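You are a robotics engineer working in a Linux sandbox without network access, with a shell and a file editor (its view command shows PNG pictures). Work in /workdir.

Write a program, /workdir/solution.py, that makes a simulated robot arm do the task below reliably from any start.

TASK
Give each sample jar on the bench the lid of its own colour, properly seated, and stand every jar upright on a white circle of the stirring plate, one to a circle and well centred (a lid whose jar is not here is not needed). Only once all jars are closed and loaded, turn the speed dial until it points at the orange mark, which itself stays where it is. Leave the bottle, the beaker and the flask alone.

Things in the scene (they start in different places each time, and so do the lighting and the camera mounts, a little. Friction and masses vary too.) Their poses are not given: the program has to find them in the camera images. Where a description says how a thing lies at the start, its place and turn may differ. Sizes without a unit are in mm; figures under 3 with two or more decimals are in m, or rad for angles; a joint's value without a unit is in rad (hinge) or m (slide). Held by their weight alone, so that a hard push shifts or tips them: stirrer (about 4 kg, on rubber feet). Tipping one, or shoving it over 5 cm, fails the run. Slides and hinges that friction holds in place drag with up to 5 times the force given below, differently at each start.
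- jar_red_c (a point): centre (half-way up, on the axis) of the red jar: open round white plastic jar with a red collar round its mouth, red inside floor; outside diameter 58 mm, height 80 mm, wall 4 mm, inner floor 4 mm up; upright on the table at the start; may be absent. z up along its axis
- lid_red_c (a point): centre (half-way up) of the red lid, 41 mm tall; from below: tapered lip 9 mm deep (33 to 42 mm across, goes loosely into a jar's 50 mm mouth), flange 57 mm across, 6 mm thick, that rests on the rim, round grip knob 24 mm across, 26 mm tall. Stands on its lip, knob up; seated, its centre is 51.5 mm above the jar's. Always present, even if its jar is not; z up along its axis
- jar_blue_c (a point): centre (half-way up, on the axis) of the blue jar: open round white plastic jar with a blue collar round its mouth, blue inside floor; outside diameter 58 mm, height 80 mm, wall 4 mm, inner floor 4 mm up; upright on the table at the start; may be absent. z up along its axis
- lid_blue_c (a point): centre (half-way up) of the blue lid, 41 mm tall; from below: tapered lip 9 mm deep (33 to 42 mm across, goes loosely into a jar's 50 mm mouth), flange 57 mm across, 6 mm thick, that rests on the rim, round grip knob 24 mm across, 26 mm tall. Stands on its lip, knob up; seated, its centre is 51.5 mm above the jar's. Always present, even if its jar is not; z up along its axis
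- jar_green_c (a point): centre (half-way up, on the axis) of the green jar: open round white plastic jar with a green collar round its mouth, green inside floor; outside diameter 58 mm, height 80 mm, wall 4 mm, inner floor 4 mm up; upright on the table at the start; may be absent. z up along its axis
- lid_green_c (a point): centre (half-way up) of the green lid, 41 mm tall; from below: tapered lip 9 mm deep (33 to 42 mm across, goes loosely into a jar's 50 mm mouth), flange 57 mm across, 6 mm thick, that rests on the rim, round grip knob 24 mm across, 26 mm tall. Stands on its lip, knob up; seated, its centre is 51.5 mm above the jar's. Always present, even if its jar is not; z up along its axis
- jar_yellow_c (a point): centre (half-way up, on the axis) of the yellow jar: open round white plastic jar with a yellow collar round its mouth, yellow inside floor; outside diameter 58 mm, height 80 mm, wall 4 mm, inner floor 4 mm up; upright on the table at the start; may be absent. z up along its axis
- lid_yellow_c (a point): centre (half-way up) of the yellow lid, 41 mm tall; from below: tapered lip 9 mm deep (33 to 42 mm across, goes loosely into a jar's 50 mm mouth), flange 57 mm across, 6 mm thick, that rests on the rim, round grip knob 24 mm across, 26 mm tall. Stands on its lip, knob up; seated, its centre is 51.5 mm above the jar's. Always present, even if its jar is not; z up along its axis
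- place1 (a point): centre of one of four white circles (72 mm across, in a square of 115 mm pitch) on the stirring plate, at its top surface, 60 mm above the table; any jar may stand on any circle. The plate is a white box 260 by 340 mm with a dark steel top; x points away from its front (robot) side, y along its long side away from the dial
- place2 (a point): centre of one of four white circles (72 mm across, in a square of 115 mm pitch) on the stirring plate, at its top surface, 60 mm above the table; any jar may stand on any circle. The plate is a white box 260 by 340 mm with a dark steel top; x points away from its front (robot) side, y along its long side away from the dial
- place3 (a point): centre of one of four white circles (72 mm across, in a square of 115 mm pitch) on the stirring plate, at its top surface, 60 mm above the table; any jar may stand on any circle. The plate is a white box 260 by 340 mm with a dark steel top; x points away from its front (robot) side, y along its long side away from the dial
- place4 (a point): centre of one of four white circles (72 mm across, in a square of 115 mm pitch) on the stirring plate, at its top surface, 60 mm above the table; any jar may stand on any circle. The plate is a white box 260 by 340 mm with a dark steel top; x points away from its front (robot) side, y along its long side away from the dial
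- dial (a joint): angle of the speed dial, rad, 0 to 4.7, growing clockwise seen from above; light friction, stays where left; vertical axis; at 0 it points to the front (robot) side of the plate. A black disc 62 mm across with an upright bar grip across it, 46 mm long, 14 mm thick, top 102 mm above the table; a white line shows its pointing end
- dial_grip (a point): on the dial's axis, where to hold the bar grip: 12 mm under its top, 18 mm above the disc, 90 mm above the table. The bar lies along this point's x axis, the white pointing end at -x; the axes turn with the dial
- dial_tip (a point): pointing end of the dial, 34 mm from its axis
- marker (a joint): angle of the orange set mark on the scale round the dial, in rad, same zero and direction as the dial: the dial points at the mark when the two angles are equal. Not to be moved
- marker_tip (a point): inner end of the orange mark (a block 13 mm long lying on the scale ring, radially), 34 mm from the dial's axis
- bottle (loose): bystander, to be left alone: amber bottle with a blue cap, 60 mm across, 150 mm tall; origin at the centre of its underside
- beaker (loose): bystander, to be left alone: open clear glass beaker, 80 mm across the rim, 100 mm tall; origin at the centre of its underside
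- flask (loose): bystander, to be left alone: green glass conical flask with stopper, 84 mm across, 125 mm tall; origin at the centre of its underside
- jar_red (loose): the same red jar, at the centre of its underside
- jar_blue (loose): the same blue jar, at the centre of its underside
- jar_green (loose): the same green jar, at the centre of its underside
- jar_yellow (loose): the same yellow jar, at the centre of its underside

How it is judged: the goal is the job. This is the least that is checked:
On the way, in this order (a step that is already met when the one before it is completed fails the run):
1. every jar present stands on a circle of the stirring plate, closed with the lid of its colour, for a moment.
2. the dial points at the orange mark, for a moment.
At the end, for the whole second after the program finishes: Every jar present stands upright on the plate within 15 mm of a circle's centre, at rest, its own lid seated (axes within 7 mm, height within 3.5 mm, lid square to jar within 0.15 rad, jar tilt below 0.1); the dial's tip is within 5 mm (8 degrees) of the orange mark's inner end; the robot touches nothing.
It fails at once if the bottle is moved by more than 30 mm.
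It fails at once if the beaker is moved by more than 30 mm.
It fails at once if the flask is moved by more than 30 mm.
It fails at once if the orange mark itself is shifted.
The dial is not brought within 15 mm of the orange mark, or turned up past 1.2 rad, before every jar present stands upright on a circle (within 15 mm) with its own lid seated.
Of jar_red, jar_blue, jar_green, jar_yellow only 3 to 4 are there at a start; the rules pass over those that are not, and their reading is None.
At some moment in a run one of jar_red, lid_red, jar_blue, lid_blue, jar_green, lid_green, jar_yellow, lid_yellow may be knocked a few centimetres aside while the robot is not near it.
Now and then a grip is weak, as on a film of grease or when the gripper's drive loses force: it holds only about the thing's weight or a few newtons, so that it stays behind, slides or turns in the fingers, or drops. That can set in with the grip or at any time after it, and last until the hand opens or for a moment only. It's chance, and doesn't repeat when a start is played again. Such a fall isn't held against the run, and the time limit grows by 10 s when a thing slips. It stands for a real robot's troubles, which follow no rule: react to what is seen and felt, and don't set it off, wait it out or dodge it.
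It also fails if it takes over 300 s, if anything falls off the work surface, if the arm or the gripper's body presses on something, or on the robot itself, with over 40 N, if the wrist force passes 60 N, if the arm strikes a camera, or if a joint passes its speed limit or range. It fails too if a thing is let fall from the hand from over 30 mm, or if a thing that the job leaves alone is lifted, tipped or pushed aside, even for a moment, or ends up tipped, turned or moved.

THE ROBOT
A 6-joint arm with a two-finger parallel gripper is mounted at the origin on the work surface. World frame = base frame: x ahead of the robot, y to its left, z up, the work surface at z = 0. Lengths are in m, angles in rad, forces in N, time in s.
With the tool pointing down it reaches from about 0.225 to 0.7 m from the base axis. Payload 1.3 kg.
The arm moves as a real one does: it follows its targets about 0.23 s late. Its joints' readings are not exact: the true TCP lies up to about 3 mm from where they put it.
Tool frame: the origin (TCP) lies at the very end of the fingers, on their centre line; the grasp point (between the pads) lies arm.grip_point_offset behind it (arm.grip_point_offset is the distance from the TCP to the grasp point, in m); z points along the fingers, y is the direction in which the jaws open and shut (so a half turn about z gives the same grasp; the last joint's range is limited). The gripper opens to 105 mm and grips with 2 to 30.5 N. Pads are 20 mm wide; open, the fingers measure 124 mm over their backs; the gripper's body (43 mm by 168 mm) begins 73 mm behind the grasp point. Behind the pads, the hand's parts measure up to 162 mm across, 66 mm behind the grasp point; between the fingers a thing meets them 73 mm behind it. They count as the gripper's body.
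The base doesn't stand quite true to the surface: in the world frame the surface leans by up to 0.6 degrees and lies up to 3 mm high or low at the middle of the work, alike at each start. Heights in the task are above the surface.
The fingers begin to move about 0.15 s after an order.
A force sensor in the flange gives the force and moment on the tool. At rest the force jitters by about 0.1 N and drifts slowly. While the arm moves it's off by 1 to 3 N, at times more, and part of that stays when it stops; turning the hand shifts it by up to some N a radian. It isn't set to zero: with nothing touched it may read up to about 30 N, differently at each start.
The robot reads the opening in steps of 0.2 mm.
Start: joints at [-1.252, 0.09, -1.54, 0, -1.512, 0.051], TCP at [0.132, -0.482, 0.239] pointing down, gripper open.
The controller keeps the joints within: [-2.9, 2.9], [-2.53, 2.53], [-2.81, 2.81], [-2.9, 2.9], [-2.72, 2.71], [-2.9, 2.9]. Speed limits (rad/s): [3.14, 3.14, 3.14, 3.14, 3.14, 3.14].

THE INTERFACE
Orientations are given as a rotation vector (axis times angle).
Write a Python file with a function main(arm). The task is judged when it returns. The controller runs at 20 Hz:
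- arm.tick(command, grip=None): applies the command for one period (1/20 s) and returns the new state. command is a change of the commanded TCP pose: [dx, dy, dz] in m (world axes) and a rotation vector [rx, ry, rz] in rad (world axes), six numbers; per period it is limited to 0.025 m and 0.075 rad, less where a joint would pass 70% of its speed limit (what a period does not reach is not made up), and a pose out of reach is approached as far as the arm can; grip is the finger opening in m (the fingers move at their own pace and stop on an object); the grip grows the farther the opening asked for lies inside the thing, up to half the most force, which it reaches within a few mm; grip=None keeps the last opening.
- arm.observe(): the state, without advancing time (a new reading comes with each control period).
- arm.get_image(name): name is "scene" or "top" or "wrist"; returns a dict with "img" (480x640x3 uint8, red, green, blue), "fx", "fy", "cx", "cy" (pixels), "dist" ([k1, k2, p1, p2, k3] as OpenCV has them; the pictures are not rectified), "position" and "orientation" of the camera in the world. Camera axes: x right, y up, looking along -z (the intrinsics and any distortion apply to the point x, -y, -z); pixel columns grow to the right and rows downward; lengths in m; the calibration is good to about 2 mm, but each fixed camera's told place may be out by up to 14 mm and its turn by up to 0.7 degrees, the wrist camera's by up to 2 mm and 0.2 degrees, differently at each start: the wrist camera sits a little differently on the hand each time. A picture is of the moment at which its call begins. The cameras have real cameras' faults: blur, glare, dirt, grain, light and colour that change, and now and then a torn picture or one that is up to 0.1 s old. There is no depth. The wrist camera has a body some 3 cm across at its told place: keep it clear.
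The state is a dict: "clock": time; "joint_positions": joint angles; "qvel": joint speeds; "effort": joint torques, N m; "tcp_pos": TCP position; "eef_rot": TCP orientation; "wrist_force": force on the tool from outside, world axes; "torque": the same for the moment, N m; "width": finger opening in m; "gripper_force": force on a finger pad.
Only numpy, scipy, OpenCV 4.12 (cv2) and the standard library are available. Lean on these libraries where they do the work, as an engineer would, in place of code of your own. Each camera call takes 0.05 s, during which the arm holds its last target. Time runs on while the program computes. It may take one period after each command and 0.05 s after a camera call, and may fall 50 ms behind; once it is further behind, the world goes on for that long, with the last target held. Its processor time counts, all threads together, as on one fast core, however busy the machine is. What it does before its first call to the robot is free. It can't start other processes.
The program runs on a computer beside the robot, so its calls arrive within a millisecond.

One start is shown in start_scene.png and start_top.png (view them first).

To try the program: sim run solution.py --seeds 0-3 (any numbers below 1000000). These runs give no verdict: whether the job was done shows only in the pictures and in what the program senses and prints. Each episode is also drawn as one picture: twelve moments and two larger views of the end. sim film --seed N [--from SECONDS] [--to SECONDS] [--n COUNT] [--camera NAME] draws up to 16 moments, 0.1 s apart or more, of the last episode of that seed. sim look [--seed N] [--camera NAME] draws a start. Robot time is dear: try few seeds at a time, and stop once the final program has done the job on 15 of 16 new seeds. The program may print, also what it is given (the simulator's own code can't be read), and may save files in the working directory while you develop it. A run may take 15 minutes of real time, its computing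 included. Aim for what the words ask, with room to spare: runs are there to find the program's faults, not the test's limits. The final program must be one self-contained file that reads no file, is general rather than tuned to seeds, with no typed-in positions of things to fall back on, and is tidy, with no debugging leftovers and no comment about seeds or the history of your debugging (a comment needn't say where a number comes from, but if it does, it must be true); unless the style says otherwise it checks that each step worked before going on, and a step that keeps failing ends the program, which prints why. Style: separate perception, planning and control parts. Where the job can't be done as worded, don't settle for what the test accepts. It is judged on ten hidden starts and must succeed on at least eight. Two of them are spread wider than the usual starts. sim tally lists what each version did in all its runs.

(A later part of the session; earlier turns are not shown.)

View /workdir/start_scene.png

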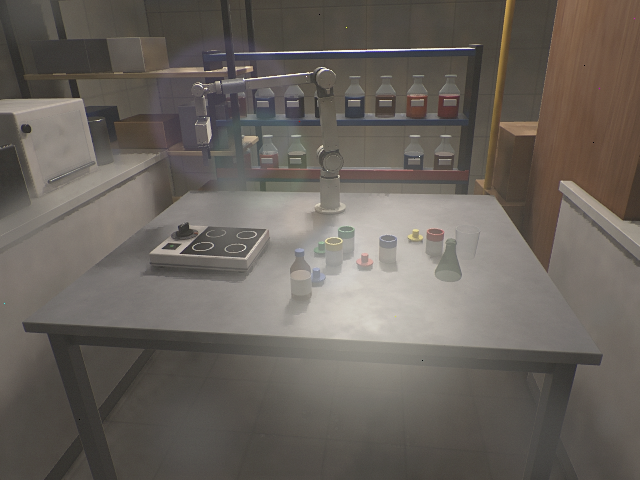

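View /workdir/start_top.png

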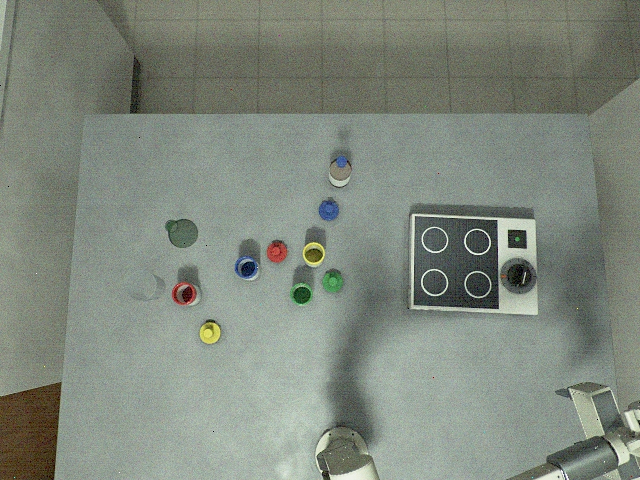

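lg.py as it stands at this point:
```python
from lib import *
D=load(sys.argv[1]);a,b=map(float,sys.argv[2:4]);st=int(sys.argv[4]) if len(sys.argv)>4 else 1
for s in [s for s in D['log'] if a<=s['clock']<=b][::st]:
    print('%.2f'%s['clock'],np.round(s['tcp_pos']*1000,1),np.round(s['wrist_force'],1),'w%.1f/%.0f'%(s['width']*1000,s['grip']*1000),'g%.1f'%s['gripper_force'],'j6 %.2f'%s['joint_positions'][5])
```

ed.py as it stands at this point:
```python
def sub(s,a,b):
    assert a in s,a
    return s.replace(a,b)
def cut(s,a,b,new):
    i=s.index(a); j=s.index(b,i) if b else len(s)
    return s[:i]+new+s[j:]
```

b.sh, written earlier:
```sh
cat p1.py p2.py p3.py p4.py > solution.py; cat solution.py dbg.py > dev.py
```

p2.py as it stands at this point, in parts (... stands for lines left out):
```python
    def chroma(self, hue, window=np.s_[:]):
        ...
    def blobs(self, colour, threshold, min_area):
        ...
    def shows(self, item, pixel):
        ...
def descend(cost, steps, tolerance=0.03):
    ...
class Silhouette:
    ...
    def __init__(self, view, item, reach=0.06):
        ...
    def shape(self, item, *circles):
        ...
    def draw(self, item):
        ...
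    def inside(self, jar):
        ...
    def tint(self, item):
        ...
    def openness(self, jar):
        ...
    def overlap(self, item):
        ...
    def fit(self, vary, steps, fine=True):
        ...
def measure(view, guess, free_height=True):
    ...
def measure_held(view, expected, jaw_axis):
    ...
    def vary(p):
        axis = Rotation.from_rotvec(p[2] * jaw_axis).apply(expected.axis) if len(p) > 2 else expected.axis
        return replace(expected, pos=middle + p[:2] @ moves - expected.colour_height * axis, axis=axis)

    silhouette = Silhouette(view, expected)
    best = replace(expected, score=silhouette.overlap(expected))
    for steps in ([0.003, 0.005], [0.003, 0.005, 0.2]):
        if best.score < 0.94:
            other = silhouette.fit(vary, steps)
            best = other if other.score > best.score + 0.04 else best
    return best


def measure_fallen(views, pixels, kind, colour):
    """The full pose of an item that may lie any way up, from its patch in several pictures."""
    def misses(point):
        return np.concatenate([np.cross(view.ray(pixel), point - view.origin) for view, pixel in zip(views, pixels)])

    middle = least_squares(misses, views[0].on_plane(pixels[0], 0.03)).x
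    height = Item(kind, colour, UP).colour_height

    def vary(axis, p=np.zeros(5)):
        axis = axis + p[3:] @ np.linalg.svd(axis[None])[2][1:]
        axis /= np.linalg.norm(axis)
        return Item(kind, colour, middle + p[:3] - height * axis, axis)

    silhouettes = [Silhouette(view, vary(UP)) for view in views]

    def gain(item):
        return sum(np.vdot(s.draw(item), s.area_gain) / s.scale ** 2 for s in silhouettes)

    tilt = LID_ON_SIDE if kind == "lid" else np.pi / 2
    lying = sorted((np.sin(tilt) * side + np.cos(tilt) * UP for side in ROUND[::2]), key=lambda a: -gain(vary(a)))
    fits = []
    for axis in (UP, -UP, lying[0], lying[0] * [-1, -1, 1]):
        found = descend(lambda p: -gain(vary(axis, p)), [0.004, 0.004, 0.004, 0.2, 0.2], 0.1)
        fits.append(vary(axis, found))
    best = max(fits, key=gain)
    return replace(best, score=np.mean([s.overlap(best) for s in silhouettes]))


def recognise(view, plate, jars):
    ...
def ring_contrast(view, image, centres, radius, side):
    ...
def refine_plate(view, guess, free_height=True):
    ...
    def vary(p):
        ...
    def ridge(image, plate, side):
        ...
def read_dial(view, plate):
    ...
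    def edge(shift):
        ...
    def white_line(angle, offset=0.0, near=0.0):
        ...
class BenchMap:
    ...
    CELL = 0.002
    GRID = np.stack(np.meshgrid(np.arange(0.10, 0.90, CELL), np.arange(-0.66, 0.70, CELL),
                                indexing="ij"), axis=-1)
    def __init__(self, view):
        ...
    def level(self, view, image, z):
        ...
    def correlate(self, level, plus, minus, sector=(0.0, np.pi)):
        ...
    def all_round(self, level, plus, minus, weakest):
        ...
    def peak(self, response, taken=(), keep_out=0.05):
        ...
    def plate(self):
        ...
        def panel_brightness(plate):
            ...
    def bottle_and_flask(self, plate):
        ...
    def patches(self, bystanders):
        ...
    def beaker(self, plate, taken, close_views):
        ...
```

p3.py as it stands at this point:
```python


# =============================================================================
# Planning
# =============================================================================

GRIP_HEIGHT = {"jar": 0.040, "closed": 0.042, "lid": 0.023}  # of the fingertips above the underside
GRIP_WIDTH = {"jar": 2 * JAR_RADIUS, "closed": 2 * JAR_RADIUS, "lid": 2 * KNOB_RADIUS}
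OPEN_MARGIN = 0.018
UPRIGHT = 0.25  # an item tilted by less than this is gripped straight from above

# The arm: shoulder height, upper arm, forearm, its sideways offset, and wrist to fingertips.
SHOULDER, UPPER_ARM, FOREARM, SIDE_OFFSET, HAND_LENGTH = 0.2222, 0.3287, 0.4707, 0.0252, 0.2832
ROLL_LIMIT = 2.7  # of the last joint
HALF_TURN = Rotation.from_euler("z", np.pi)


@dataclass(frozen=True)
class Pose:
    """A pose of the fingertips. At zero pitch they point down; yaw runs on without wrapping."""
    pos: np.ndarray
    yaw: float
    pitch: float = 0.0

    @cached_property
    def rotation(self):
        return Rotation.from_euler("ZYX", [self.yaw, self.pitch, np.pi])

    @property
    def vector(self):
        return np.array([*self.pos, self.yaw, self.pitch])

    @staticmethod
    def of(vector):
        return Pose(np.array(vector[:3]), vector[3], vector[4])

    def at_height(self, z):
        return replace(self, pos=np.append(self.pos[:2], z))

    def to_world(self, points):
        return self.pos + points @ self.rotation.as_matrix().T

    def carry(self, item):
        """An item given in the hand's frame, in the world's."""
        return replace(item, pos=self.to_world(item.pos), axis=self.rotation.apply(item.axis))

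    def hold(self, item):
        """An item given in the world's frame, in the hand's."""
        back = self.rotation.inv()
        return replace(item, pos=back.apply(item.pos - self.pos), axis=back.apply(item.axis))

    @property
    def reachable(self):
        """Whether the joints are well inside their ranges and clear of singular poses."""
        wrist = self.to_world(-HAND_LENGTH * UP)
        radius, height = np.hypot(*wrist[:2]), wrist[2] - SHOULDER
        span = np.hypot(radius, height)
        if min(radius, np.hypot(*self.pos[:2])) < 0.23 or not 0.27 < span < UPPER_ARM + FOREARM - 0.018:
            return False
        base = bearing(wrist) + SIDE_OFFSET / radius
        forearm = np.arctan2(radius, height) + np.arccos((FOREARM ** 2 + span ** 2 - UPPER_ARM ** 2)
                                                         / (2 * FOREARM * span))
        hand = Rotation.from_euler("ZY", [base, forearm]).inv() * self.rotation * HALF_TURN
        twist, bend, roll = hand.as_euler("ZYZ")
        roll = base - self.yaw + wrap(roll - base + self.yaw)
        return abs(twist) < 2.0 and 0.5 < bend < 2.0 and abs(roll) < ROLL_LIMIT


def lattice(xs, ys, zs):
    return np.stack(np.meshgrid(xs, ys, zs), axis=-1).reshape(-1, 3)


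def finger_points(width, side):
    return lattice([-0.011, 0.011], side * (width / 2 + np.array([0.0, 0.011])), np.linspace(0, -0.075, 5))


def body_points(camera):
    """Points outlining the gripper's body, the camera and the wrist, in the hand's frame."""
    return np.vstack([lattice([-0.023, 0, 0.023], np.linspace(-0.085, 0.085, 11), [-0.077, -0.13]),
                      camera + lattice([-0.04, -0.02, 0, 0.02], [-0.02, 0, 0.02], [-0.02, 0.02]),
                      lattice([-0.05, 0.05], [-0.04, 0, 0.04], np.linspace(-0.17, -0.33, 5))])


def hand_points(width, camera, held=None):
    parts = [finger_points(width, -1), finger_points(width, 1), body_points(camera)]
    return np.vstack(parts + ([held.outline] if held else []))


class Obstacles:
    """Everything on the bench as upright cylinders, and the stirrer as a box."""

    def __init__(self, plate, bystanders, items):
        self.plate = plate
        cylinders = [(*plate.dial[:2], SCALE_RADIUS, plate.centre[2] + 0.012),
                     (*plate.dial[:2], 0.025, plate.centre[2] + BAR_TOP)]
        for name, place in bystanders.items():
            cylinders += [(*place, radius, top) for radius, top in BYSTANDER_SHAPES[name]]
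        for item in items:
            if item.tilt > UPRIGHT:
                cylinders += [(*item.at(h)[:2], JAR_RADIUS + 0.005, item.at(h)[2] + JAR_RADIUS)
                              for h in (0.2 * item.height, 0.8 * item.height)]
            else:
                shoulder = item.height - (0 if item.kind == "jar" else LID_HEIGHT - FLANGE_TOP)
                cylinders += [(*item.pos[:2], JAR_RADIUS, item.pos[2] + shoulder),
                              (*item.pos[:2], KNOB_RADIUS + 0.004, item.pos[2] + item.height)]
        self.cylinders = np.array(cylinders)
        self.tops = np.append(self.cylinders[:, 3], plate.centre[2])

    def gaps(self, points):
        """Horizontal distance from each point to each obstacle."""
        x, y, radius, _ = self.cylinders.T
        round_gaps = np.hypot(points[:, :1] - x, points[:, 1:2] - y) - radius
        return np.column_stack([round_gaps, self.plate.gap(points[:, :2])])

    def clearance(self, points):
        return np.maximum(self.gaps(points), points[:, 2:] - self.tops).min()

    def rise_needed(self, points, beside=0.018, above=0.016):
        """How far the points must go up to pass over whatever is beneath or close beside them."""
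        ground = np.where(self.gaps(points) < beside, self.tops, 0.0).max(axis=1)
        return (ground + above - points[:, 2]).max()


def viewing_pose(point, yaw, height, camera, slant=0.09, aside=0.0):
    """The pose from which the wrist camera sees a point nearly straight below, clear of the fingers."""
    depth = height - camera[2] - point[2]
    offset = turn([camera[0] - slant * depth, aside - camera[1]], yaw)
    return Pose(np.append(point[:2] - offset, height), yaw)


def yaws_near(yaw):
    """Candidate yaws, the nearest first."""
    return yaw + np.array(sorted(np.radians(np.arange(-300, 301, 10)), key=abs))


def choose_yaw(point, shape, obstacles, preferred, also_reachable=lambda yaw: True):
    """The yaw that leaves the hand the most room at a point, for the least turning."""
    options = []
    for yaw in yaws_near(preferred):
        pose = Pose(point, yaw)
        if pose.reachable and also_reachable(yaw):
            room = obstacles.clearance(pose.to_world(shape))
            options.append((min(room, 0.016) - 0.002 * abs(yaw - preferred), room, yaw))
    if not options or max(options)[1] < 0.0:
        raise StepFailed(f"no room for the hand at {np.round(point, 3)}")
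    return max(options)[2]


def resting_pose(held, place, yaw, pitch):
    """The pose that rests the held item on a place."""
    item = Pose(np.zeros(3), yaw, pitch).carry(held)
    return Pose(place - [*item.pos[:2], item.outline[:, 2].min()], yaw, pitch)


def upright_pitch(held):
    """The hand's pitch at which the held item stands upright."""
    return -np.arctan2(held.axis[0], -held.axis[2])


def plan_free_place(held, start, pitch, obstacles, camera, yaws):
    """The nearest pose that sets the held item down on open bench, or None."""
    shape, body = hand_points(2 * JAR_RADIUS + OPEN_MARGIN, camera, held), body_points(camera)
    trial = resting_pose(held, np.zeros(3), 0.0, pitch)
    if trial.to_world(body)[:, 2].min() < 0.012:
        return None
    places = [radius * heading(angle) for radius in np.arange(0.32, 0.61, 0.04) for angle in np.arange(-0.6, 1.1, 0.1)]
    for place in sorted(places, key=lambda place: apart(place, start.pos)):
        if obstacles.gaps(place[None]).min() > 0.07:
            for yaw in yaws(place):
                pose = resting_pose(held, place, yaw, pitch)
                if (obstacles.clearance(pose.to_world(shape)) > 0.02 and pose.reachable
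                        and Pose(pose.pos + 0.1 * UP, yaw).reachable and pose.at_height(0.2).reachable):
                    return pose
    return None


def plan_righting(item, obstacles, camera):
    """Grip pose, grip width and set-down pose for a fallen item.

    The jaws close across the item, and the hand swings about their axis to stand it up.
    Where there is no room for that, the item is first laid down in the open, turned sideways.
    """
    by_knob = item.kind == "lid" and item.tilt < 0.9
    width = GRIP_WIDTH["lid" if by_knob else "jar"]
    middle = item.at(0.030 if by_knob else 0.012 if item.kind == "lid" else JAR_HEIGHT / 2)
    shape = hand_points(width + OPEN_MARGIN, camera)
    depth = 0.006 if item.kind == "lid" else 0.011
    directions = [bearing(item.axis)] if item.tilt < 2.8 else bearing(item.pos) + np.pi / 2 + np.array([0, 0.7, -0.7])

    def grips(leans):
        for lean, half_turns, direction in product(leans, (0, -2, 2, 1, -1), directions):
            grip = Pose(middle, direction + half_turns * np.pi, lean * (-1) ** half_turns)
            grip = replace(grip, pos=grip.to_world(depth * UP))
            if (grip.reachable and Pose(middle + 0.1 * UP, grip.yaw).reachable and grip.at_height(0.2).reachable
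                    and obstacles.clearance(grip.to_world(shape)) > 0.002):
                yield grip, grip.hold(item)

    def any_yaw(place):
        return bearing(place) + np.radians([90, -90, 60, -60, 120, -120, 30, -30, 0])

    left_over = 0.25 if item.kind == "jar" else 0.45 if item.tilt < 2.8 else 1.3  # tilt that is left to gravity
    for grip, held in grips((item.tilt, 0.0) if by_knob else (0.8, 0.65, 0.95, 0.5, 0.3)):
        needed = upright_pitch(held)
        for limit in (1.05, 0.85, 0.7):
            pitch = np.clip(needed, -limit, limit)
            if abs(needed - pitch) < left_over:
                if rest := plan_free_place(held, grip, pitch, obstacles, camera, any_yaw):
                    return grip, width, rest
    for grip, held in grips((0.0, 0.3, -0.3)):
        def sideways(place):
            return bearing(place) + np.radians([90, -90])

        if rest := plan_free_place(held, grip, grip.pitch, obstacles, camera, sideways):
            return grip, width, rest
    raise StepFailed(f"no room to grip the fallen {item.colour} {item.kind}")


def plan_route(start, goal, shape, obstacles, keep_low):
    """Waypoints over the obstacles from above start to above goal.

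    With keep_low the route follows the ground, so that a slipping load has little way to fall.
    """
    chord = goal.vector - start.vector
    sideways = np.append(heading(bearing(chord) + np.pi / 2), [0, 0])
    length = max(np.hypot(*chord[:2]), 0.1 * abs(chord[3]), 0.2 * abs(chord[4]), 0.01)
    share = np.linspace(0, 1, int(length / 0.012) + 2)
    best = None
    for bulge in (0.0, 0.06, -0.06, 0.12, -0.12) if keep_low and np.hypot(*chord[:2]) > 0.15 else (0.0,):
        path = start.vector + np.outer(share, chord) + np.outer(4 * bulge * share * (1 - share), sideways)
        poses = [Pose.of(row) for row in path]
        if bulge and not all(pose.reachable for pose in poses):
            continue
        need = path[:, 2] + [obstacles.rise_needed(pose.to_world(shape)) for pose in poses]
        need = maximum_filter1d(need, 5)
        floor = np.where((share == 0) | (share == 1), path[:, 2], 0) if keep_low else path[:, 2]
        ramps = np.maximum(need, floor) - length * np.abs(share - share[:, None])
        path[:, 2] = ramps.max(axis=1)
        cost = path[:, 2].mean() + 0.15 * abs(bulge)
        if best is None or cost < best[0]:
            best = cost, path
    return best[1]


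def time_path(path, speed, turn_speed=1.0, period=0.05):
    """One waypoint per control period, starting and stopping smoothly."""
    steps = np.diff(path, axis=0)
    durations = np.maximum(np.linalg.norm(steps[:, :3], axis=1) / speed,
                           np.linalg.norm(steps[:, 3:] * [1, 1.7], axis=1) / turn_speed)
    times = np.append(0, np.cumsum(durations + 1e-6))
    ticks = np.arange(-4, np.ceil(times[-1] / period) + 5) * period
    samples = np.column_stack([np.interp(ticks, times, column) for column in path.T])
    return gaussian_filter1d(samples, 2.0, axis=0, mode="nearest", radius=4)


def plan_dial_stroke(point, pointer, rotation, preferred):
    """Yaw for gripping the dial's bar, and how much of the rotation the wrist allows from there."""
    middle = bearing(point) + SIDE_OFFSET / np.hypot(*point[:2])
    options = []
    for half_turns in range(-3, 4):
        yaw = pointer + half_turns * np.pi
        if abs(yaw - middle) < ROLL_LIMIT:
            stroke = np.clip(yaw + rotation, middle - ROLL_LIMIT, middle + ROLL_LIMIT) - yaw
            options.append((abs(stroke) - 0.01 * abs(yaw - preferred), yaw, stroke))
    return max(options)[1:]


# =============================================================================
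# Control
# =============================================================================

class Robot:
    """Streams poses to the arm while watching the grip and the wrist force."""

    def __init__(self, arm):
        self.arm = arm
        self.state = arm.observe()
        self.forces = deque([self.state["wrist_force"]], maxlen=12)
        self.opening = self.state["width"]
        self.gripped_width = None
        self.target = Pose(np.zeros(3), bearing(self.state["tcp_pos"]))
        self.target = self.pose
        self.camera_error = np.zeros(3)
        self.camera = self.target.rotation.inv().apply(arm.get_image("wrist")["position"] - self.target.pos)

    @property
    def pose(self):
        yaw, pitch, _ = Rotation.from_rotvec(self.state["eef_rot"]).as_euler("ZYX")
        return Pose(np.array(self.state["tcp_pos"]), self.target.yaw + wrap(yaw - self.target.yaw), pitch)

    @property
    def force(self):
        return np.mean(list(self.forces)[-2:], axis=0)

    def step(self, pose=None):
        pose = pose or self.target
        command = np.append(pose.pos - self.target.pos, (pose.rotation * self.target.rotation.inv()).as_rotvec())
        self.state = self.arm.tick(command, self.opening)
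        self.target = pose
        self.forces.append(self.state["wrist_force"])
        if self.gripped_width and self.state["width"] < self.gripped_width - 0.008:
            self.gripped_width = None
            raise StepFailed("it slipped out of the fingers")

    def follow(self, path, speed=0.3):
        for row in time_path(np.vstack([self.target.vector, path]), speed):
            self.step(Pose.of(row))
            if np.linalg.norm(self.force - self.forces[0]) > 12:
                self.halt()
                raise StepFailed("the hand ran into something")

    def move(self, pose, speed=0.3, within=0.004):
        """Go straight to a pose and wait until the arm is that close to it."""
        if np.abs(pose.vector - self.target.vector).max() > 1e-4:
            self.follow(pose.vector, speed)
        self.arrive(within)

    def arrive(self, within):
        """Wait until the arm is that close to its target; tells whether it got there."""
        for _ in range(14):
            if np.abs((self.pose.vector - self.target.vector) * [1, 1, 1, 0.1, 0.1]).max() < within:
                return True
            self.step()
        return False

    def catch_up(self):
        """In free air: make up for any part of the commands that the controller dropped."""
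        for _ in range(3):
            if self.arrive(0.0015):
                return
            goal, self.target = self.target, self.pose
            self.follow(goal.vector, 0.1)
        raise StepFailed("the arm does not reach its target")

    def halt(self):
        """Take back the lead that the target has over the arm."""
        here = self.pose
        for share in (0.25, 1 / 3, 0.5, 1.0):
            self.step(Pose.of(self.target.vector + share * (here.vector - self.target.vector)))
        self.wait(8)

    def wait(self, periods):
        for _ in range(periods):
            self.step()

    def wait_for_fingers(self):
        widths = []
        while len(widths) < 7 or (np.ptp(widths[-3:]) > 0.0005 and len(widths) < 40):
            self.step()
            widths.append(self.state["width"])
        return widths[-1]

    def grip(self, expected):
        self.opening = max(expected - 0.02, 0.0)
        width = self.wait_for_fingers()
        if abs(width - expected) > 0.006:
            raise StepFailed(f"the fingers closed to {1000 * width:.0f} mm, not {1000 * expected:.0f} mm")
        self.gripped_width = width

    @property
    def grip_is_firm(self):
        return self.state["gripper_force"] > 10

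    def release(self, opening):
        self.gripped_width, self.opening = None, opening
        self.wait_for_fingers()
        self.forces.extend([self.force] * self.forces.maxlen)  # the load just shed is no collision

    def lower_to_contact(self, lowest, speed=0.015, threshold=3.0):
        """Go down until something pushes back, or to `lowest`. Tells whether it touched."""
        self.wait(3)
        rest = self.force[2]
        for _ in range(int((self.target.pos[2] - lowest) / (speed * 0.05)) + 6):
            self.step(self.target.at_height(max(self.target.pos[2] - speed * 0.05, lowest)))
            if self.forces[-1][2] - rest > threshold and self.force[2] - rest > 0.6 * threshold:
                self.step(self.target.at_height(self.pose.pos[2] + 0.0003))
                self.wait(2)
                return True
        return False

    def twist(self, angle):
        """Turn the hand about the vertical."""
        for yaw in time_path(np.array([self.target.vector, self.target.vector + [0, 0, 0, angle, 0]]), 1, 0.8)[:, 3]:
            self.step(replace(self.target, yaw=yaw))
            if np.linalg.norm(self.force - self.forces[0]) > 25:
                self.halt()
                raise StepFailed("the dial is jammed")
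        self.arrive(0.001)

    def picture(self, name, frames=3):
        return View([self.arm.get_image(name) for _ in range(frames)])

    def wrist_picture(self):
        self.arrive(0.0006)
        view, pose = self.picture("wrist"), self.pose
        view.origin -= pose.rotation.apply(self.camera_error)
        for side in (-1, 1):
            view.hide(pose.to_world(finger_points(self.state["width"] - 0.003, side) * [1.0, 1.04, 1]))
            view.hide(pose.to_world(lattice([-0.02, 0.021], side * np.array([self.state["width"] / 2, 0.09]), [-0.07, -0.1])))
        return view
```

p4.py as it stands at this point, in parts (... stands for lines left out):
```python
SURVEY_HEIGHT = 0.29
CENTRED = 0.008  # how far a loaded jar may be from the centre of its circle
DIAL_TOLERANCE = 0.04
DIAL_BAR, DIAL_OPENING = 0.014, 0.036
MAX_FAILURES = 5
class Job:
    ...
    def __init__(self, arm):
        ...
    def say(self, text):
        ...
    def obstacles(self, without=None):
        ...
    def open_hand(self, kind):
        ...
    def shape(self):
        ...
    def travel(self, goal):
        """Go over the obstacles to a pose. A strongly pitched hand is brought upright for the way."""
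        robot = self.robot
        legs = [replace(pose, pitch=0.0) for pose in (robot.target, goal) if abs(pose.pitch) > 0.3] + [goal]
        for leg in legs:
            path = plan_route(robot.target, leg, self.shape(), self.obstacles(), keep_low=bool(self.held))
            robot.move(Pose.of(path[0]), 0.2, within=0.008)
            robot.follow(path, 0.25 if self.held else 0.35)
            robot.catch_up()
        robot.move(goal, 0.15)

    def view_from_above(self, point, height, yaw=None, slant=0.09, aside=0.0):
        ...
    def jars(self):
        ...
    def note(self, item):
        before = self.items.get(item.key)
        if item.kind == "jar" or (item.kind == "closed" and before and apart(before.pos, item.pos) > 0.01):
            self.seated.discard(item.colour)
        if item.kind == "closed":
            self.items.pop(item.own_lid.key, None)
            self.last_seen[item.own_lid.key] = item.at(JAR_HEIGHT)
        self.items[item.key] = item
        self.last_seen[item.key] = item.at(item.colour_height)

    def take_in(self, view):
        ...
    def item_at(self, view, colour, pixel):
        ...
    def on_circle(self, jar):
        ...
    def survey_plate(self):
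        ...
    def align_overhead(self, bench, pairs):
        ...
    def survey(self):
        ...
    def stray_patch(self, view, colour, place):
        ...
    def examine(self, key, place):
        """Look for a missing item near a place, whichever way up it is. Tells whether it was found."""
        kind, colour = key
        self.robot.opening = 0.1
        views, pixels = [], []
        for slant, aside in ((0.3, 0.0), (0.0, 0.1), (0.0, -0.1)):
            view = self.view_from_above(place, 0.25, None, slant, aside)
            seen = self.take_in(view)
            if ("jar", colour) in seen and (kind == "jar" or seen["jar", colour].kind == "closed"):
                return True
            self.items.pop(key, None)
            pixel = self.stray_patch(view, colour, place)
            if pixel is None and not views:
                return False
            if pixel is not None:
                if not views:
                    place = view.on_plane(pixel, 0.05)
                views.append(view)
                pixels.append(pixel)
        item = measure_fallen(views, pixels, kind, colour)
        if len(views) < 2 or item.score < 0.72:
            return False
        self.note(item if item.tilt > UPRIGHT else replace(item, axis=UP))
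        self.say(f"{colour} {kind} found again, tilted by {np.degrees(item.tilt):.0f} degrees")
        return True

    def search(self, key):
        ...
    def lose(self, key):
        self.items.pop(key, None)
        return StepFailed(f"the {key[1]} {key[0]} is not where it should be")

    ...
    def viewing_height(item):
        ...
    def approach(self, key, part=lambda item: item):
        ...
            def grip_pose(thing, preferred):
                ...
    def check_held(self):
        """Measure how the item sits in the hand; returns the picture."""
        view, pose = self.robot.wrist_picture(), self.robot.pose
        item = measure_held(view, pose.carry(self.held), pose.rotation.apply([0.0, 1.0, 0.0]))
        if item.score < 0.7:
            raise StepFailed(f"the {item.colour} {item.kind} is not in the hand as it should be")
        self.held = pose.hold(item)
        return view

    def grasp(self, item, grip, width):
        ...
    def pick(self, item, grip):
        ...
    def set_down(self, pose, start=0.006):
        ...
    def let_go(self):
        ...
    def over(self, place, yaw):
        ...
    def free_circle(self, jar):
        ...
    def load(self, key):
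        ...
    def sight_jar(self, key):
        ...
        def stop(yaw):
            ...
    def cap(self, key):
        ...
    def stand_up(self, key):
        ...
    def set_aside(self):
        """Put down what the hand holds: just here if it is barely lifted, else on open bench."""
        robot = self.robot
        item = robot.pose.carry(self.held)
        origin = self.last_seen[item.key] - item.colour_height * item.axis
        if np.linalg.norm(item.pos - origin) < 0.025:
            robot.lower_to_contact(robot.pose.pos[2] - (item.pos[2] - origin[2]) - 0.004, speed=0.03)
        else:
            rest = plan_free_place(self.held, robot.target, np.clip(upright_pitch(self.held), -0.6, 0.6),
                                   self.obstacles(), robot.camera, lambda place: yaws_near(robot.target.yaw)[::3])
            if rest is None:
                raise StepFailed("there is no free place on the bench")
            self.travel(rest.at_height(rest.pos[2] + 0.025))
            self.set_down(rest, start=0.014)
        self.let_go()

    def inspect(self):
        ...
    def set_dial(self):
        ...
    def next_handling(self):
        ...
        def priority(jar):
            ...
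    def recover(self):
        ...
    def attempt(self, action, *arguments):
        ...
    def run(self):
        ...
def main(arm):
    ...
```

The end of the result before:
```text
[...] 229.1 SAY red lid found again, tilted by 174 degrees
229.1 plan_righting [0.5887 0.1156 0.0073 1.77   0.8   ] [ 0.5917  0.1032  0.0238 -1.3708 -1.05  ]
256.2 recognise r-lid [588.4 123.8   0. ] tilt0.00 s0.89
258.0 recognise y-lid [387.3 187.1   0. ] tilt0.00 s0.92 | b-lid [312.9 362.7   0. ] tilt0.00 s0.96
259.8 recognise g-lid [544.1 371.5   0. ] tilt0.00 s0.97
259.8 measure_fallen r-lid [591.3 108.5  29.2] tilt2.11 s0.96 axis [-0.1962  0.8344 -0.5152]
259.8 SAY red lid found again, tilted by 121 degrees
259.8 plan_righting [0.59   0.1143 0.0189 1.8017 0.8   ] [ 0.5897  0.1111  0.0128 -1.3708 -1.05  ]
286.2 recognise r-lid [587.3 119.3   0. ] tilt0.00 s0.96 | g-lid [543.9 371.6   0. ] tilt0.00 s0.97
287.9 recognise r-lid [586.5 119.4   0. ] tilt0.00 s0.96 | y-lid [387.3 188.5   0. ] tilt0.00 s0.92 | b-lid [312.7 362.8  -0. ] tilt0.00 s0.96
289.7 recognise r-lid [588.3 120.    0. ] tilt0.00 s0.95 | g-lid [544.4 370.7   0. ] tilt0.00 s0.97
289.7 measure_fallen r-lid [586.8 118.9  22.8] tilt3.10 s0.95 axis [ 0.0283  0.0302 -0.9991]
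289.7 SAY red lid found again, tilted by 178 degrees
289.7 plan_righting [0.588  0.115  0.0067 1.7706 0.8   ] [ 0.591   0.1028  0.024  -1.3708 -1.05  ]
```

```bash
cd /workdir; sim film --seed 21 --from 144 --to 162 --n 16 --camera wrist; python3 lg.py 7 144 162 6
```

View /workdir/pics/part_2_21.png

```text
picture: /workdir/pics/part_2_21.png
144.02 [588.8 126.  135.8] [-14.2   8.8  -1.3] w76.0/76 g0.0 j6 -1.42
144.32 [588.8 126.5 120.4] [-14.    9.1  -1.6] w76.0/76 g0.0 j6 -1.30
144.62 [589.  126.9 104.6] [-14.3   7.5  -0.3] w76.0/76 g0.0 j6 -1.18
144.92 [587.  126.   86.9] [-13.5   7.   -0.1] w76.0/76 g0.0 j6 -1.06
145.22 [586.4 126.2  76.9] [-13.5   6.7   0.5] w76.0/76 g0.0 j6 -0.99
145.52 [586.9 125.8  76.9] [-13.6   7.6  -0.3] w76.0/76 g0.0 j6 -0.97
145.82 [586.7 125.6  75.3] [-13.7   7.9   0. ] w76.0/76 g0.0 j6 -0.97
146.12 [587.1 126.   72.7] [-14.4   6.7   0.2] w76.0/76 g0.0 j6 -0.96
146.42 [588.1 126.7  62.5] [-14.1   7.1  -0.3] w76.0/76 g0.0 j6 -0.95
146.72 [586.9 126.   34.8] [-14.4   7.    0.7] w76.0/76 g0.0 j6 -0.92
147.02 [586.6 125.9  19.7] [-13.6   8.2   0.5] w76.0/76 g0.0 j6 -0.91
147.32 [586.8 126.   18. ] [-13.6   7.5   0.4] w61.9/38 g0.0 j6 -0.90
147.62 [586.8 126.   17.9] [-14.1   7.6   1. ] w56.3/38 g15.2 j6 -0.90
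147.92 [586.2 125.6  18.2] [-13.6   7.6  -0.3] w56.3/38 g15.2 j6 -0.91
148.22 [586.3 125.6  29.3] [-13.9   7.7  -0.5] w56.3/38 g15.2 j6 -0.92
148.52 [586.4 125.7  32.4] [-14.4   7.6  -1.2] w56.3/38 g15.2 j6 -0.92
148.82 [586.3 125.7  35.7] [-14.    7.4  -1.1] w56.3/38 g15.2 j6 -0.92
149.12 [586.9 127.2  37.5] [-13.7   7.9  -0. ] w56.3/38 g15.3 j6 -0.93
149.42 [586.9 126.1  37.7] [-13.9   7.6  -1.4] w56.3/38 g15.2 j6 -1.00
149.72 [586.8 125.8  37.9] [-15.    8.5  -1.7] w56.3/38 g15.3 j6 -1.10
150.02 [586.7 125.8  37.9] [-15.4   9.1  -1.8] w56.3/38 g15.3 j6 -1.23
150.32 [586.6 125.8  37.8] [-13.8   8.7  -1.7] w56.3/38 g15.3 j6 -1.37
150.62 [586.7 125.2  37.8] [-13.7   9.5  -2.4] w56.3/38 g15.2 j6 -1.48
150.92 [586.5 125.9  37.1] [-14.    9.9  -1.6] w56.3/38 g15.3 j6 -1.49
151.22 [586.7 125.6  37.1] [-14.5  10.2  -1.8] w56.3/38 g15.2 j6 -1.42
151.52 [586.9 124.4  37. ] [-14.6  11.   -2.2] w56.3/38 g15.2 j6 -1.17
151.82 [587.3 123.   37.1] [-14.1  11.   -1.1] w56.3/38 g15.2 j6 -0.88
152.12 [587.5 121.6  37.1] [-14.4  11.   -2.1] w56.3/38 g15.2 j6 -0.58
152.42 [587.8 120.3  37.1] [-13.4  11.7  -1.6] w56.3/38 g15.2 j6 -0.28
152.72 [588.1 118.8  37. ] [-13.7  12.1  -1.9] w56.3/38 g15.2 j6 0.01
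153.02 [588.4 117.4  37.1] [-13.3  13.2  -1.5] w56.3/38 g15.2 j6 0.31
153.32 [588.7 116.1  37.1] [-12.8  12.9  -1.6] w56.3/38 g15.2 j6 0.61
153.62 [588.9 114.6  37.1] [-12.   13.2  -1.9] w56.3/38 g15.2 j6 0.91
153.92 [589.2 113.2  37.1] [-11.8  11.6  -2.3] w56.3/38 g15.2 j6 1.20
154.22 [589.5 111.9  37. ] [-11.6  10.8  -1.7] w56.3/38 g15.2 j6 1.48
154.52 [589.5 111.4  37.1] [-11.5  10.8  -1.5] w56.3/38 g15.3 j6 1.58
154.82 [589.8 110.6  37.1] [-10.9  11.1  -1.7] w56.3/38 g15.2 j6 1.60
155.12 [590.6 109.8  38.6] [-11.3  11.1  -2.1] w56.3/38 g15.3 j6 1.68
155.42 [591.7 110.8  41.1] [-11.4  10.1  -1.8] w56.3/38 g15.2 j6 1.82
155.72 [589.6 110.1  37.6] [-10.9   9.   -1.9] w56.3/38 g15.2 j6 1.96
156.02 [589.  109.8  34.8] [-10.6   8.5  -1.4] w56.3/38 g15.2 j6 2.09
156.32 [589.2 109.8  33. ] [-10.4   9.2  -0.7] w56.3/38 g15.2 j6 2.20
156.62 [589.4 109.8  33.9] [-10.3   8.7  -0.8] w56.3/38 g15.2 j6 2.27
156.92 [589.5 110.8  37.1] [-11.3   9.1  -1.4] w56.3/38 g15.3 j6 2.30
157.22 [589.6 111.1  37. ] [-10.3   7.8  -1.3] w56.3/38 g15.3 j6 2.31
157.52 [589.3 111.   30.5] [-10.1   8.5  -1.2] w56.3/38 g15.2 j6 2.31
157.82 [589.4 111.1  26.6] [-10.7   8.1  -0.7] w56.3/38 g15.2 j6 2.32
158.12 [589.5 111.2  24.1] [-10.6   8.8   0. ] w56.3/38 g15.2 j6 2.32
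158.42 [589.5 111.2  19.7] [-10.2   8.   -0.5] w56.3/38 g15.3 j6 2.33
158.72 [589.5 111.2  15.2] [-11.2   8.5  -0.3] w56.3/38 g15.3 j6 2.33
159.02 [590.1 111.4  12.4] [-11.5   9.1   4.2] w56.3/38 g15.2 j6 2.34
159.32 [590.3 111.9  11.1] [-10.7   8.1  -0.6] w61.4/74 g0.0 j6 2.34
159.62 [590.  111.8  11.2] [-11.    8.2  -0.7] w74.3/74 g0.0 j6 2.33
159.92 [589.  111.   11.4] [-10.8   8.4  -0.5] w74.3/74 g0.0 j6 2.33
160.22 [589.5 111.3  34. ] [-10.5   8.2  -0.8] w74.3/74 g0.0 j6 2.31
160.52 [589.9 111.6  62.4] [-10.2   8.   -0.3] w74.3/74 g0.0 j6 2.28
160.82 [589.  111.4  66.7] [-10.9   8.8  -0.5] w95.9/100 g0.0 j6 2.27
161.12 [589.1 111.6  66.8] [-10.9   8.1  -0.7] w100.1/100 g0.0 j6 2.24
161.42 [589.1 111.   67.2] [-10.2   9.2  -0.9] w100.1/100 g0.0 j6 2.16
161.72 [588.9 111.   67.1] [-10.4  10.   -1.5] w100.1/100 g0.0 j6 2.07
```

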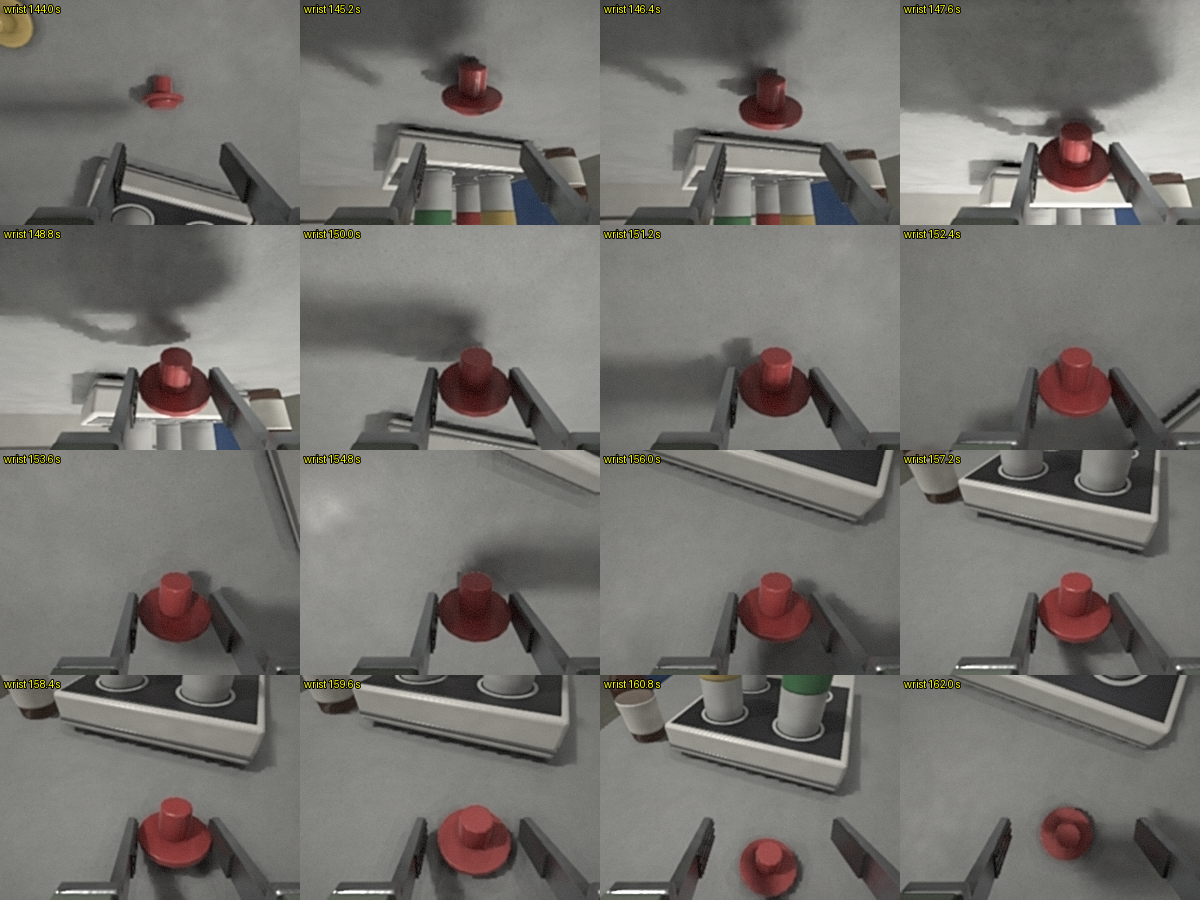

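```bash
cd /workdir; python3 - <<'E'
from ed import *
s=open('p2.py').read()
s=sub(s,'''def measure_fallen(views, pixels, kind, colour):
    """The full pose of an item that may lie any way up, from its patch in several pictures."""''','''def measure_fallen(views, pixels, kind, colour, levels):
    """The full pose of an item that lies any way up on one of some levels, from several pictures."""''')
s=sub(s,"    best = max(fits, key=gain)\n","""    # A lid has much the same outline either way up, but only one way rests on something.
    best = max(fits, key=lambda fit: gain(fit) * (1 - 8 * np.abs(fit.outline[:, 2].min() - np.array(levels)).min()))
""")
s=sub(s,"other.score > best.score + 0.04","other.score > max(best.score + 0.04, 0.86)")
open('p2.py','w').write(s)
s=open('p3.py').read()
s=sub(s,'''    def any_yaw(place):
        return bearing(place) + np.radians([90, -90, 60, -60, 120, -120, 30, -30, 0])

''','')
s=sub(s,"if rest := plan_free_place(held, grip, pitch, obstacles, camera, any_yaw):","if rest := plan_free_place(held, grip, pitch, obstacles, camera):")
s=sub(s,'''        def sideways(place):
            return bearing(place) + np.radians([90, -90])

        if rest := plan_free_place(held, grip, grip.pitch, obstacles, camera, sideways):''','''        if rest := plan_free_place(held, grip, grip.pitch, obstacles, camera, for_regrip=True):''')
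s=cut(s,"def plan_free_place","def plan_righting",'''def plan_free_place(held, start, pitch, obstacles, camera, for_regrip=False):
    """The nearest pose that sets the held item down on open bench, or None.

    For a regrip the item is laid across the arm's plane, with room for a leaning hand at both ends.
    """
    shape = hand_points(2 * JAR_RADIUS + OPEN_MARGIN, camera, held)
    if resting_pose(held, np.zeros(3), 0.0, pitch).to_world(body_points(camera))[:, 2].min() < 0.012:
        return None
    places = [r * heading(angle) for r in np.arange(0.32, 0.61, 0.04) for angle in np.arange(-0.6, 1.1, 0.1)]
    places = [place for place in places if obstacles.gaps(place[None]).min() > 0.07]
    turns = np.radians([90, -90] if for_regrip else np.arange(-120, 121, 30))
    options = [(place, bearing(place) + angle) for place in places for angle in turns]
    for place, yaw in sorted(options, key=lambda o: apart(o[0], start.pos) + 0.15 * abs(o[1] - start.yaw)):
        pose = resting_pose(held, place, yaw, pitch)
        needed = [pose] + [Pose(pose.pos, yaw, lean) for lean in (0.8, -0.8) if for_regrip]
        if all(obstacles.clearance(p.to_world(shape)) > 0.015 and p.approachable for p in needed):
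            return pose
    return None


''')
s=sub(s,'''and 0.5 < bend < 2.0 and abs(roll) < ROLL_LIMIT
''','''and 0.5 < bend < 2.0 and abs(roll) < ROLL_LIMIT

    @property
    def approachable(self):
        """Whether the hand can also come down to this pose, and pitch to it from upright."""
        return self.reachable and self.at_height(0.2).reachable and Pose(self.pos + 0.1 * UP, self.yaw).reachable
''')
s=sub(s,'''            if (grip.reachable and Pose(middle + 0.1 * UP, grip.yaw).reachable and grip.at_height(0.2).reachable
                    and obstacles.clearance(grip.to_world(shape)) > 0.002):''','''            if obstacles.clearance(grip.to_world(shape)) > 0.002 and grip.approachable:''')
s=sub(s,"def plan_route(",'''def plan_legs(start, goal):
    """Poses to pass on the way: a pitched hand is brought upright if it cannot go directly."""
    between = (Pose.of(row) for row in np.linspace(start.vector, goal.vector, 12)[1:-1])
    upright = [replace(pose, pitch=0.0) for pose in (start, goal) if abs(pose.pitch) > 0.2]
    return [goal] if not upright or all(pose.reachable for pose in between) else upright + [goal]


def plan_route(''')
open('p3.py','w').write(s)
s=open('p4.py').read()
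s=sub(s,'''"""Go over the obstacles to a pose. A strongly pitched hand is brought upright for the way."""''','"""Go over the obstacles to a pose."""')
s=sub(s,'''        legs = [replace(pose, pitch=0.0) for pose in (robot.target, goal) if abs(pose.pitch) > 0.3] + [goal]
        for leg in legs:''','''        for leg in plan_legs(robot.target, goal):''')
s=sub(s,"self.obstacles(), robot.camera, lambda place: yaws_near(robot.target.yaw)[::3])","self.obstacles(), robot.camera)")
s=sub(s,"self.last_seen[item.own_lid.key] = item.at(JAR_HEIGHT)","self.last_seen[item.own_lid.key] = item.own_lid.at(FLANGE_TOP)")
s=sub(s,'''        if item.score < 0.7:
            raise StepFailed(f"the {item.colour} {item.kind} is not in the hand as it should be")
''','')
s=sub(s,'''            self.items.pop(key, None)
            pixel = self.stray''','''            if key in seen:
                fine = measure(view, seen[key])
                if seen[key].score > 0.92 and abs(fine.pos[2] - seen[key].pos[2]) < 0.008:
                    return True
            self.items.pop(key, None)
            pixel = self.stray''')
s=sub(s,'''        item = measure_fallen(views, pixels, kind, colour)
''','''        levels = [0.0, self.plate.centre[2]] + [jar.own_lid.pos[2] for jar in self.jars]
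        item = measure_fallen(views, pixels, kind, colour, levels)
''')
open('p4.py','w').write(s)
E
sh b.sh; sed -i 's/^_DROPS=.*/_DROPS=[("lid",0.13,0.3),("lid",0.17,0.075),("lid",0.16,0.1)]/' inj2.py; cat dev.py inj2.py > dev2.py; sim run dev2.py --seeds 12 | tail -40; grep -v tint d/r8/v.txt | grep -A1000 INJ| grep -v 'held' | cut -c1-200
```

```text
seed 12: ran (274.28 s, 2.43 s of it while the program computed)
  peaks (forces smoothed over 0.04 s; joint_speed as a share of its limit): {'wrist_N': 11.63, 'joint_speed': 0.41}
  printed:
      18.9 s  jars found: red, blue, yellow, green
      26.2 s     [grip 10.8 N at [510.  -5.  41.]]
      27.5 s  load red jar: the red jar slid in the fingers
      47.6 s  red jar loaded, 1.3 mm off centre
      50.3 s  load blue jar: the blue jar is not where it should be
      68.9 s  blue jar loaded, 0.3 mm off centre
      84.2 s  green jar loaded, 1.1 mm off centre
      99.7 s  yellow jar loaded, 1.2 mm off centre
     108.4 s  INJECT drop [541. -47. 135.]
     108.6 s  cap red jar: it slipped out of the fingers
     114.8 s  red lid found again, tilted by 122 degrees
     131.4 s  red lid found again, tilted by 122 degrees
     136.2 s     [grip 4.8 N at [499. 148.  20.]]
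     136.6 s     [grip 15.4 N at [498. 148.  22.]]
     150.7 s  load green jar: the green jar is not where it should be
     169.5 s  INJECT drop [544. -97. 174.]
     169.7 s  cap red jar: it slipped out of the fingers
     175.7 s  red lid found again, tilted by 11 degrees
     183.4 s  INJECT drop [ 563. -156.  164.]
     183.7 s  cap red jar: it slipped out of the fingers
     190.0 s  red lid found again, tilted by 8 degrees
     205.1 s  red jar closed; lid 1.3 mm off its axis, touched +0.3 mm from its seat
     221.6 s  blue jar closed; lid 1.2 mm off its axis, touched +0.3 mm from its seat
     239.3 s  green jar closed; lid 1.5 mm off its axis, touched -0.8 mm from its seat
     255.3 s  yellow jar closed; lid 0.9 mm off its axis, touched +1.5 mm from its seat
     258.4 s  dial at 0.229 rad, mark at 2.877 rad
     269.4 s  dial at 2.882 rad, mark at 2.880 rad
     271.8 s  done: all jars are closed and loaded, and the dial is at the mark
    run 8 cam [-1.2448 -1.4671  0.    ] by {'bottle': array([ 0.7964, -0.0437]), 'flask': array([0.594, 0.406]), 'beaker': array([0.476, 0.482])}
seed 12 drawn, picture: /workdir/pics/film_10_12.png
1 run
108.4 SAY INJECT drop [541. -47. 135.]
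108.6 SAY cap red jar: it slipped out of the fingers
111.5 recognise y-jar [ 503.3 -151.1   58. ] tilt0.00 s0.89 | g-jar [ 618.5 -166.6   58. ] tilt0.00 s0.88 | b-jar [ 488.1 -265.    58. ] tilt0.00 s0.96
113.1 recognise y-lid [615.1 123.3   0. ] tilt0.00 s0.94 | b-lid [558.  292.6   0. ] tilt0.00 s0.97
114.8 recognise y-lid [616.  124.4   0. ] tilt0.00 s0.92 | b-lid [557.4 292.7   0. ] tilt0.00 s0.97
114.8 measure_fallen r-lid [558.3   1.8  29.9] tilt2.13 s0.94 axis [ 0.5678 -0.6326 -0.5267]
114.8 SAY red lid found again, tilted by 122 degrees
114.8 plan_righting [ 0.5651 -0.0057  0.0176 -0.8393  0.    ] [ 0.4998  0.1439  0.0195 -1.2708  0.    ]
128.0 recognise y-lid [614.7 123.5   0. ] tilt0.00 s0.93 | g-lid [463.9 366.2   0. ] tilt0.00 s0.98
129.6 recognise y-lid [614.  123.4   0. ] tilt0.00 s0.96 | g-closed [567.8 360.3   0. ] tilt0.00 s0.88 | b-lid [556.9 290.4   0. ] tilt0.00 s0.96
131.4 recognise y-lid [614.5 123.6   0. ] tilt0.00 s0.92 | g-lid [463.7 365.6   0. ] tilt0.00 s0.97 | b-lid [557.2 291.5   0. ] tilt0.00 s0.95
131.4 measure_fallen r-lid [497.3 153.8  30.4] tilt2.13 s0.95 axis [ 0.2455 -0.8106 -0.5317]
131.4 SAY red lid found again, tilted by 122 degrees
131.4 plan_righting [ 0.499   0.1481  0.0198 -1.2767  0.8   ] [ 0.4993  0.1455  0.0131 -1.2708 -1.05  ]
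136.2 SAY    [grip 4.8 N at [499. 148.  20.]]
136.6 SAY    [grip 15.4 N at [498. 148.  22.]]
147.4 recognise r-lid [496.8 152.6   0. ] tilt0.00 s0.95 | y-lid [614. 124.   0.] tilt0.00 s0.93 | g-lid [463.9 366.3   0. ] tilt0.00 s0.98
150.7 recognise r-lid [496.9 152.8   0. ] tilt0.00 s0.98 | g-lid [463.3 364.5   0. ] tilt0.00 s0.98 | b-lid [556.6 291.2   0. ] tilt0.00 s0.97
150.7 SAY load green jar: the green jar is not where it should be
153.8 recognise r-lid [496.5 152.6   0. ] tilt0.00 s0.98 | g-lid [462.7 364.1  -0. ] tilt0.00 s0.98 | b-lid [556.1 291.3   0. ] tilt0.00 s0.96
160.3 recognise r-jar [ 600.8 -281.4   58. ] tilt0.00 s0.92 | g-jar [ 618.  -165.5   58. ] tilt0.00 s0.93 | b-jar [ 488.3 -264.8   58. ] tilt0.00 s0.95
162.6 recognise r-lid [498.1 152.1   0. ] tilt0.00 s0.95 | b-lid [557.2 291.    0. ] tilt0.00 s0.96
169.5 SAY INJECT drop [544. -97. 174.]
169.7 SAY cap red jar: it slipped out of the fingers
172.5 recognise r-lid [ 560.3 -155.4   58. ] tilt0.00 s0.89 | y-jar [ 498.7 -151.1   58. ] tilt0.00 s0.90 | g-jar [ 620.1 -166.2   58. ] tilt0.00 s0.91 | b-jar [ 487.7 -265.9   58. ] tilt0.00 s0.92
174.1 recognise r-lid [ 563.7 -156.3   58. ] tilt0.00 s0.84 | y-lid [615.1 123.9   0. ] tilt0.00 s0.95 | y-jar [ 499.5 -150.9   58. ] tilt0.00 s0.86
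175.7 recognise r-lid [ 559.6 -153.5   58. ] tilt0.00 s0.88 | y-jar [ 498.7 -151.5   58. ] tilt0.00 s0.92
175.7 measure_fallen r-lid [ 562.4 -156.3   64.5] tilt0.19 s0.86 axis [-0.139   0.1258  0.9823]
175.7 SAY red lid found again, tilted by 11 degrees
177.9 recognise r-lid [ 561.9 -155.5   58. ] tilt0.00 s0.90 | y-jar [ 498.8 -152.2   58. ] tilt0.00 s0.94
183.4 SAY INJECT drop [ 563. -156.  164.]
183.7 SAY cap red jar: it slipped out of the fingers
186.6 recognise r-jar [ 601.2 -281.5   58. ] tilt0.00 s0.94 | y-jar [ 498.3 -151.1   58. ] tilt0.00 s0.90 | g-jar [ 619.1 -165.5   58. ] tilt0.00 s0.89
188.2 recognise r-lid [ 560.5 -163.9   58. ] tilt0.00 s0.88 | y-jar [ 499.7 -150.4   58. ] tilt0.00 s0.88 | b-jar [ 488.1 -265.5   58. ] tilt0.00 s0.88
190.0 recognise r-lid [ 560.1 -163.5   58. ] tilt0.00 s0.90 | y-jar [ 498.1 -152.1   58. ] tilt0.00 s0.89 | y-lid [615.3 124.5   0. ] tilt0.00 s0.93
190.0 measure_fallen r-lid [ 560.7 -163.    62.7] tilt0.15 s0.86 axis [-0.1454  0.0119  0.9893]
190.0 SAY red lid found again, tilted by 8 degrees
191.7 recognise r-lid [ 561.  -163.8   58. ] tilt0.00 s0.90 | y-jar [ 498.8 -152.3   58. ] tilt0.00 s0.92
205.1 recognise r-closed [ 601.8 -280.9   58. ] tilt0.00 s0.96 | g-jar [ 619.5 -166.3   58. ] tilt0.00 s0.95 | b-jar [ 488.2 -264.6   58. ] tilt0.00 s0.93
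205.1 SAY red jar closed; lid 1.3 mm off its axis, touched +0.3 mm from its seat
207.9 recognise g-lid [463.3 364.4   0. ] tilt0.00 s0.98 | b-lid [557.1 291.4   0. ] tilt0.00 s0.95
221.6 recognise r-closed [ 601.2 -282.    58. ] tilt0.00 s0.97 | g-jar [ 619.4 -167.2   58. ] tilt0.00 s0.97 | b-closed [ 488.7 -264.5   58. ] tilt0.00 s0.97
221.6 SAY blue jar closed; lid 1.2 mm off its axis, touched +0.3 mm from its seat
225.1 recognise g-lid [464.1 363.6   0. ] tilt0.00 s0.97
239.3 recognise y-jar [ 498.1 -151.7   58. ] tilt0.00 s0.91 | g-closed [ 619.1 -166.8   58. ] tilt0.00 s0.97
239.3 SAY green jar closed; lid 1.5 mm off its axis, touched -0.8 mm from its seat
241.4 recognise y-lid [615.5 124.6   0. ] tilt0.00 s0.94
255.3 recognise y-closed [ 497.5 -151.9   58. ] tilt0.00 s0.93 | g-closed [ 618.7 -167.8   58. ] tilt0.00 s0.96
255.3 SAY yellow jar closed; lid 0.9 mm off its axis, touched +1.5 mm from its seat
256.8 recognise r-closed [ 602.5 -282.4   58. ] tilt0.00 s0.98 | y-closed [ 498.8 -151.1   58. ] tilt0.00 s0.93 | g-closed [ 620.4 -167.6   58. ] tilt0.00 s0.94 | b-closed [ 487.1 -265.4   58. ] tilt0
258.4 read_dial [-0.1  1.2  0. ] 2.779 0.131
258.4 SAY dial at 0.229 rad, mark at 2.877 rad
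269.4 read_dial [0.5 1.8 0. ] 0.126 0.128
269.4 SAY dial at 2.882 rad, mark at 2.880 rad
271.8 recognise r-closed [ 602.7 -281.9   58. ] tilt0.00 s0.98 | y-closed [ 498.6 -150.9   58. ] tilt0.00 s0.93 | g-closed [ 620.5 -167.3   58. ] tilt0.00 s0.94 | b-closed [ 487.  -265.1   58. ] tilt0
271.8 SAY done: all jars are closed and loaded, and the dial is at the mark
```

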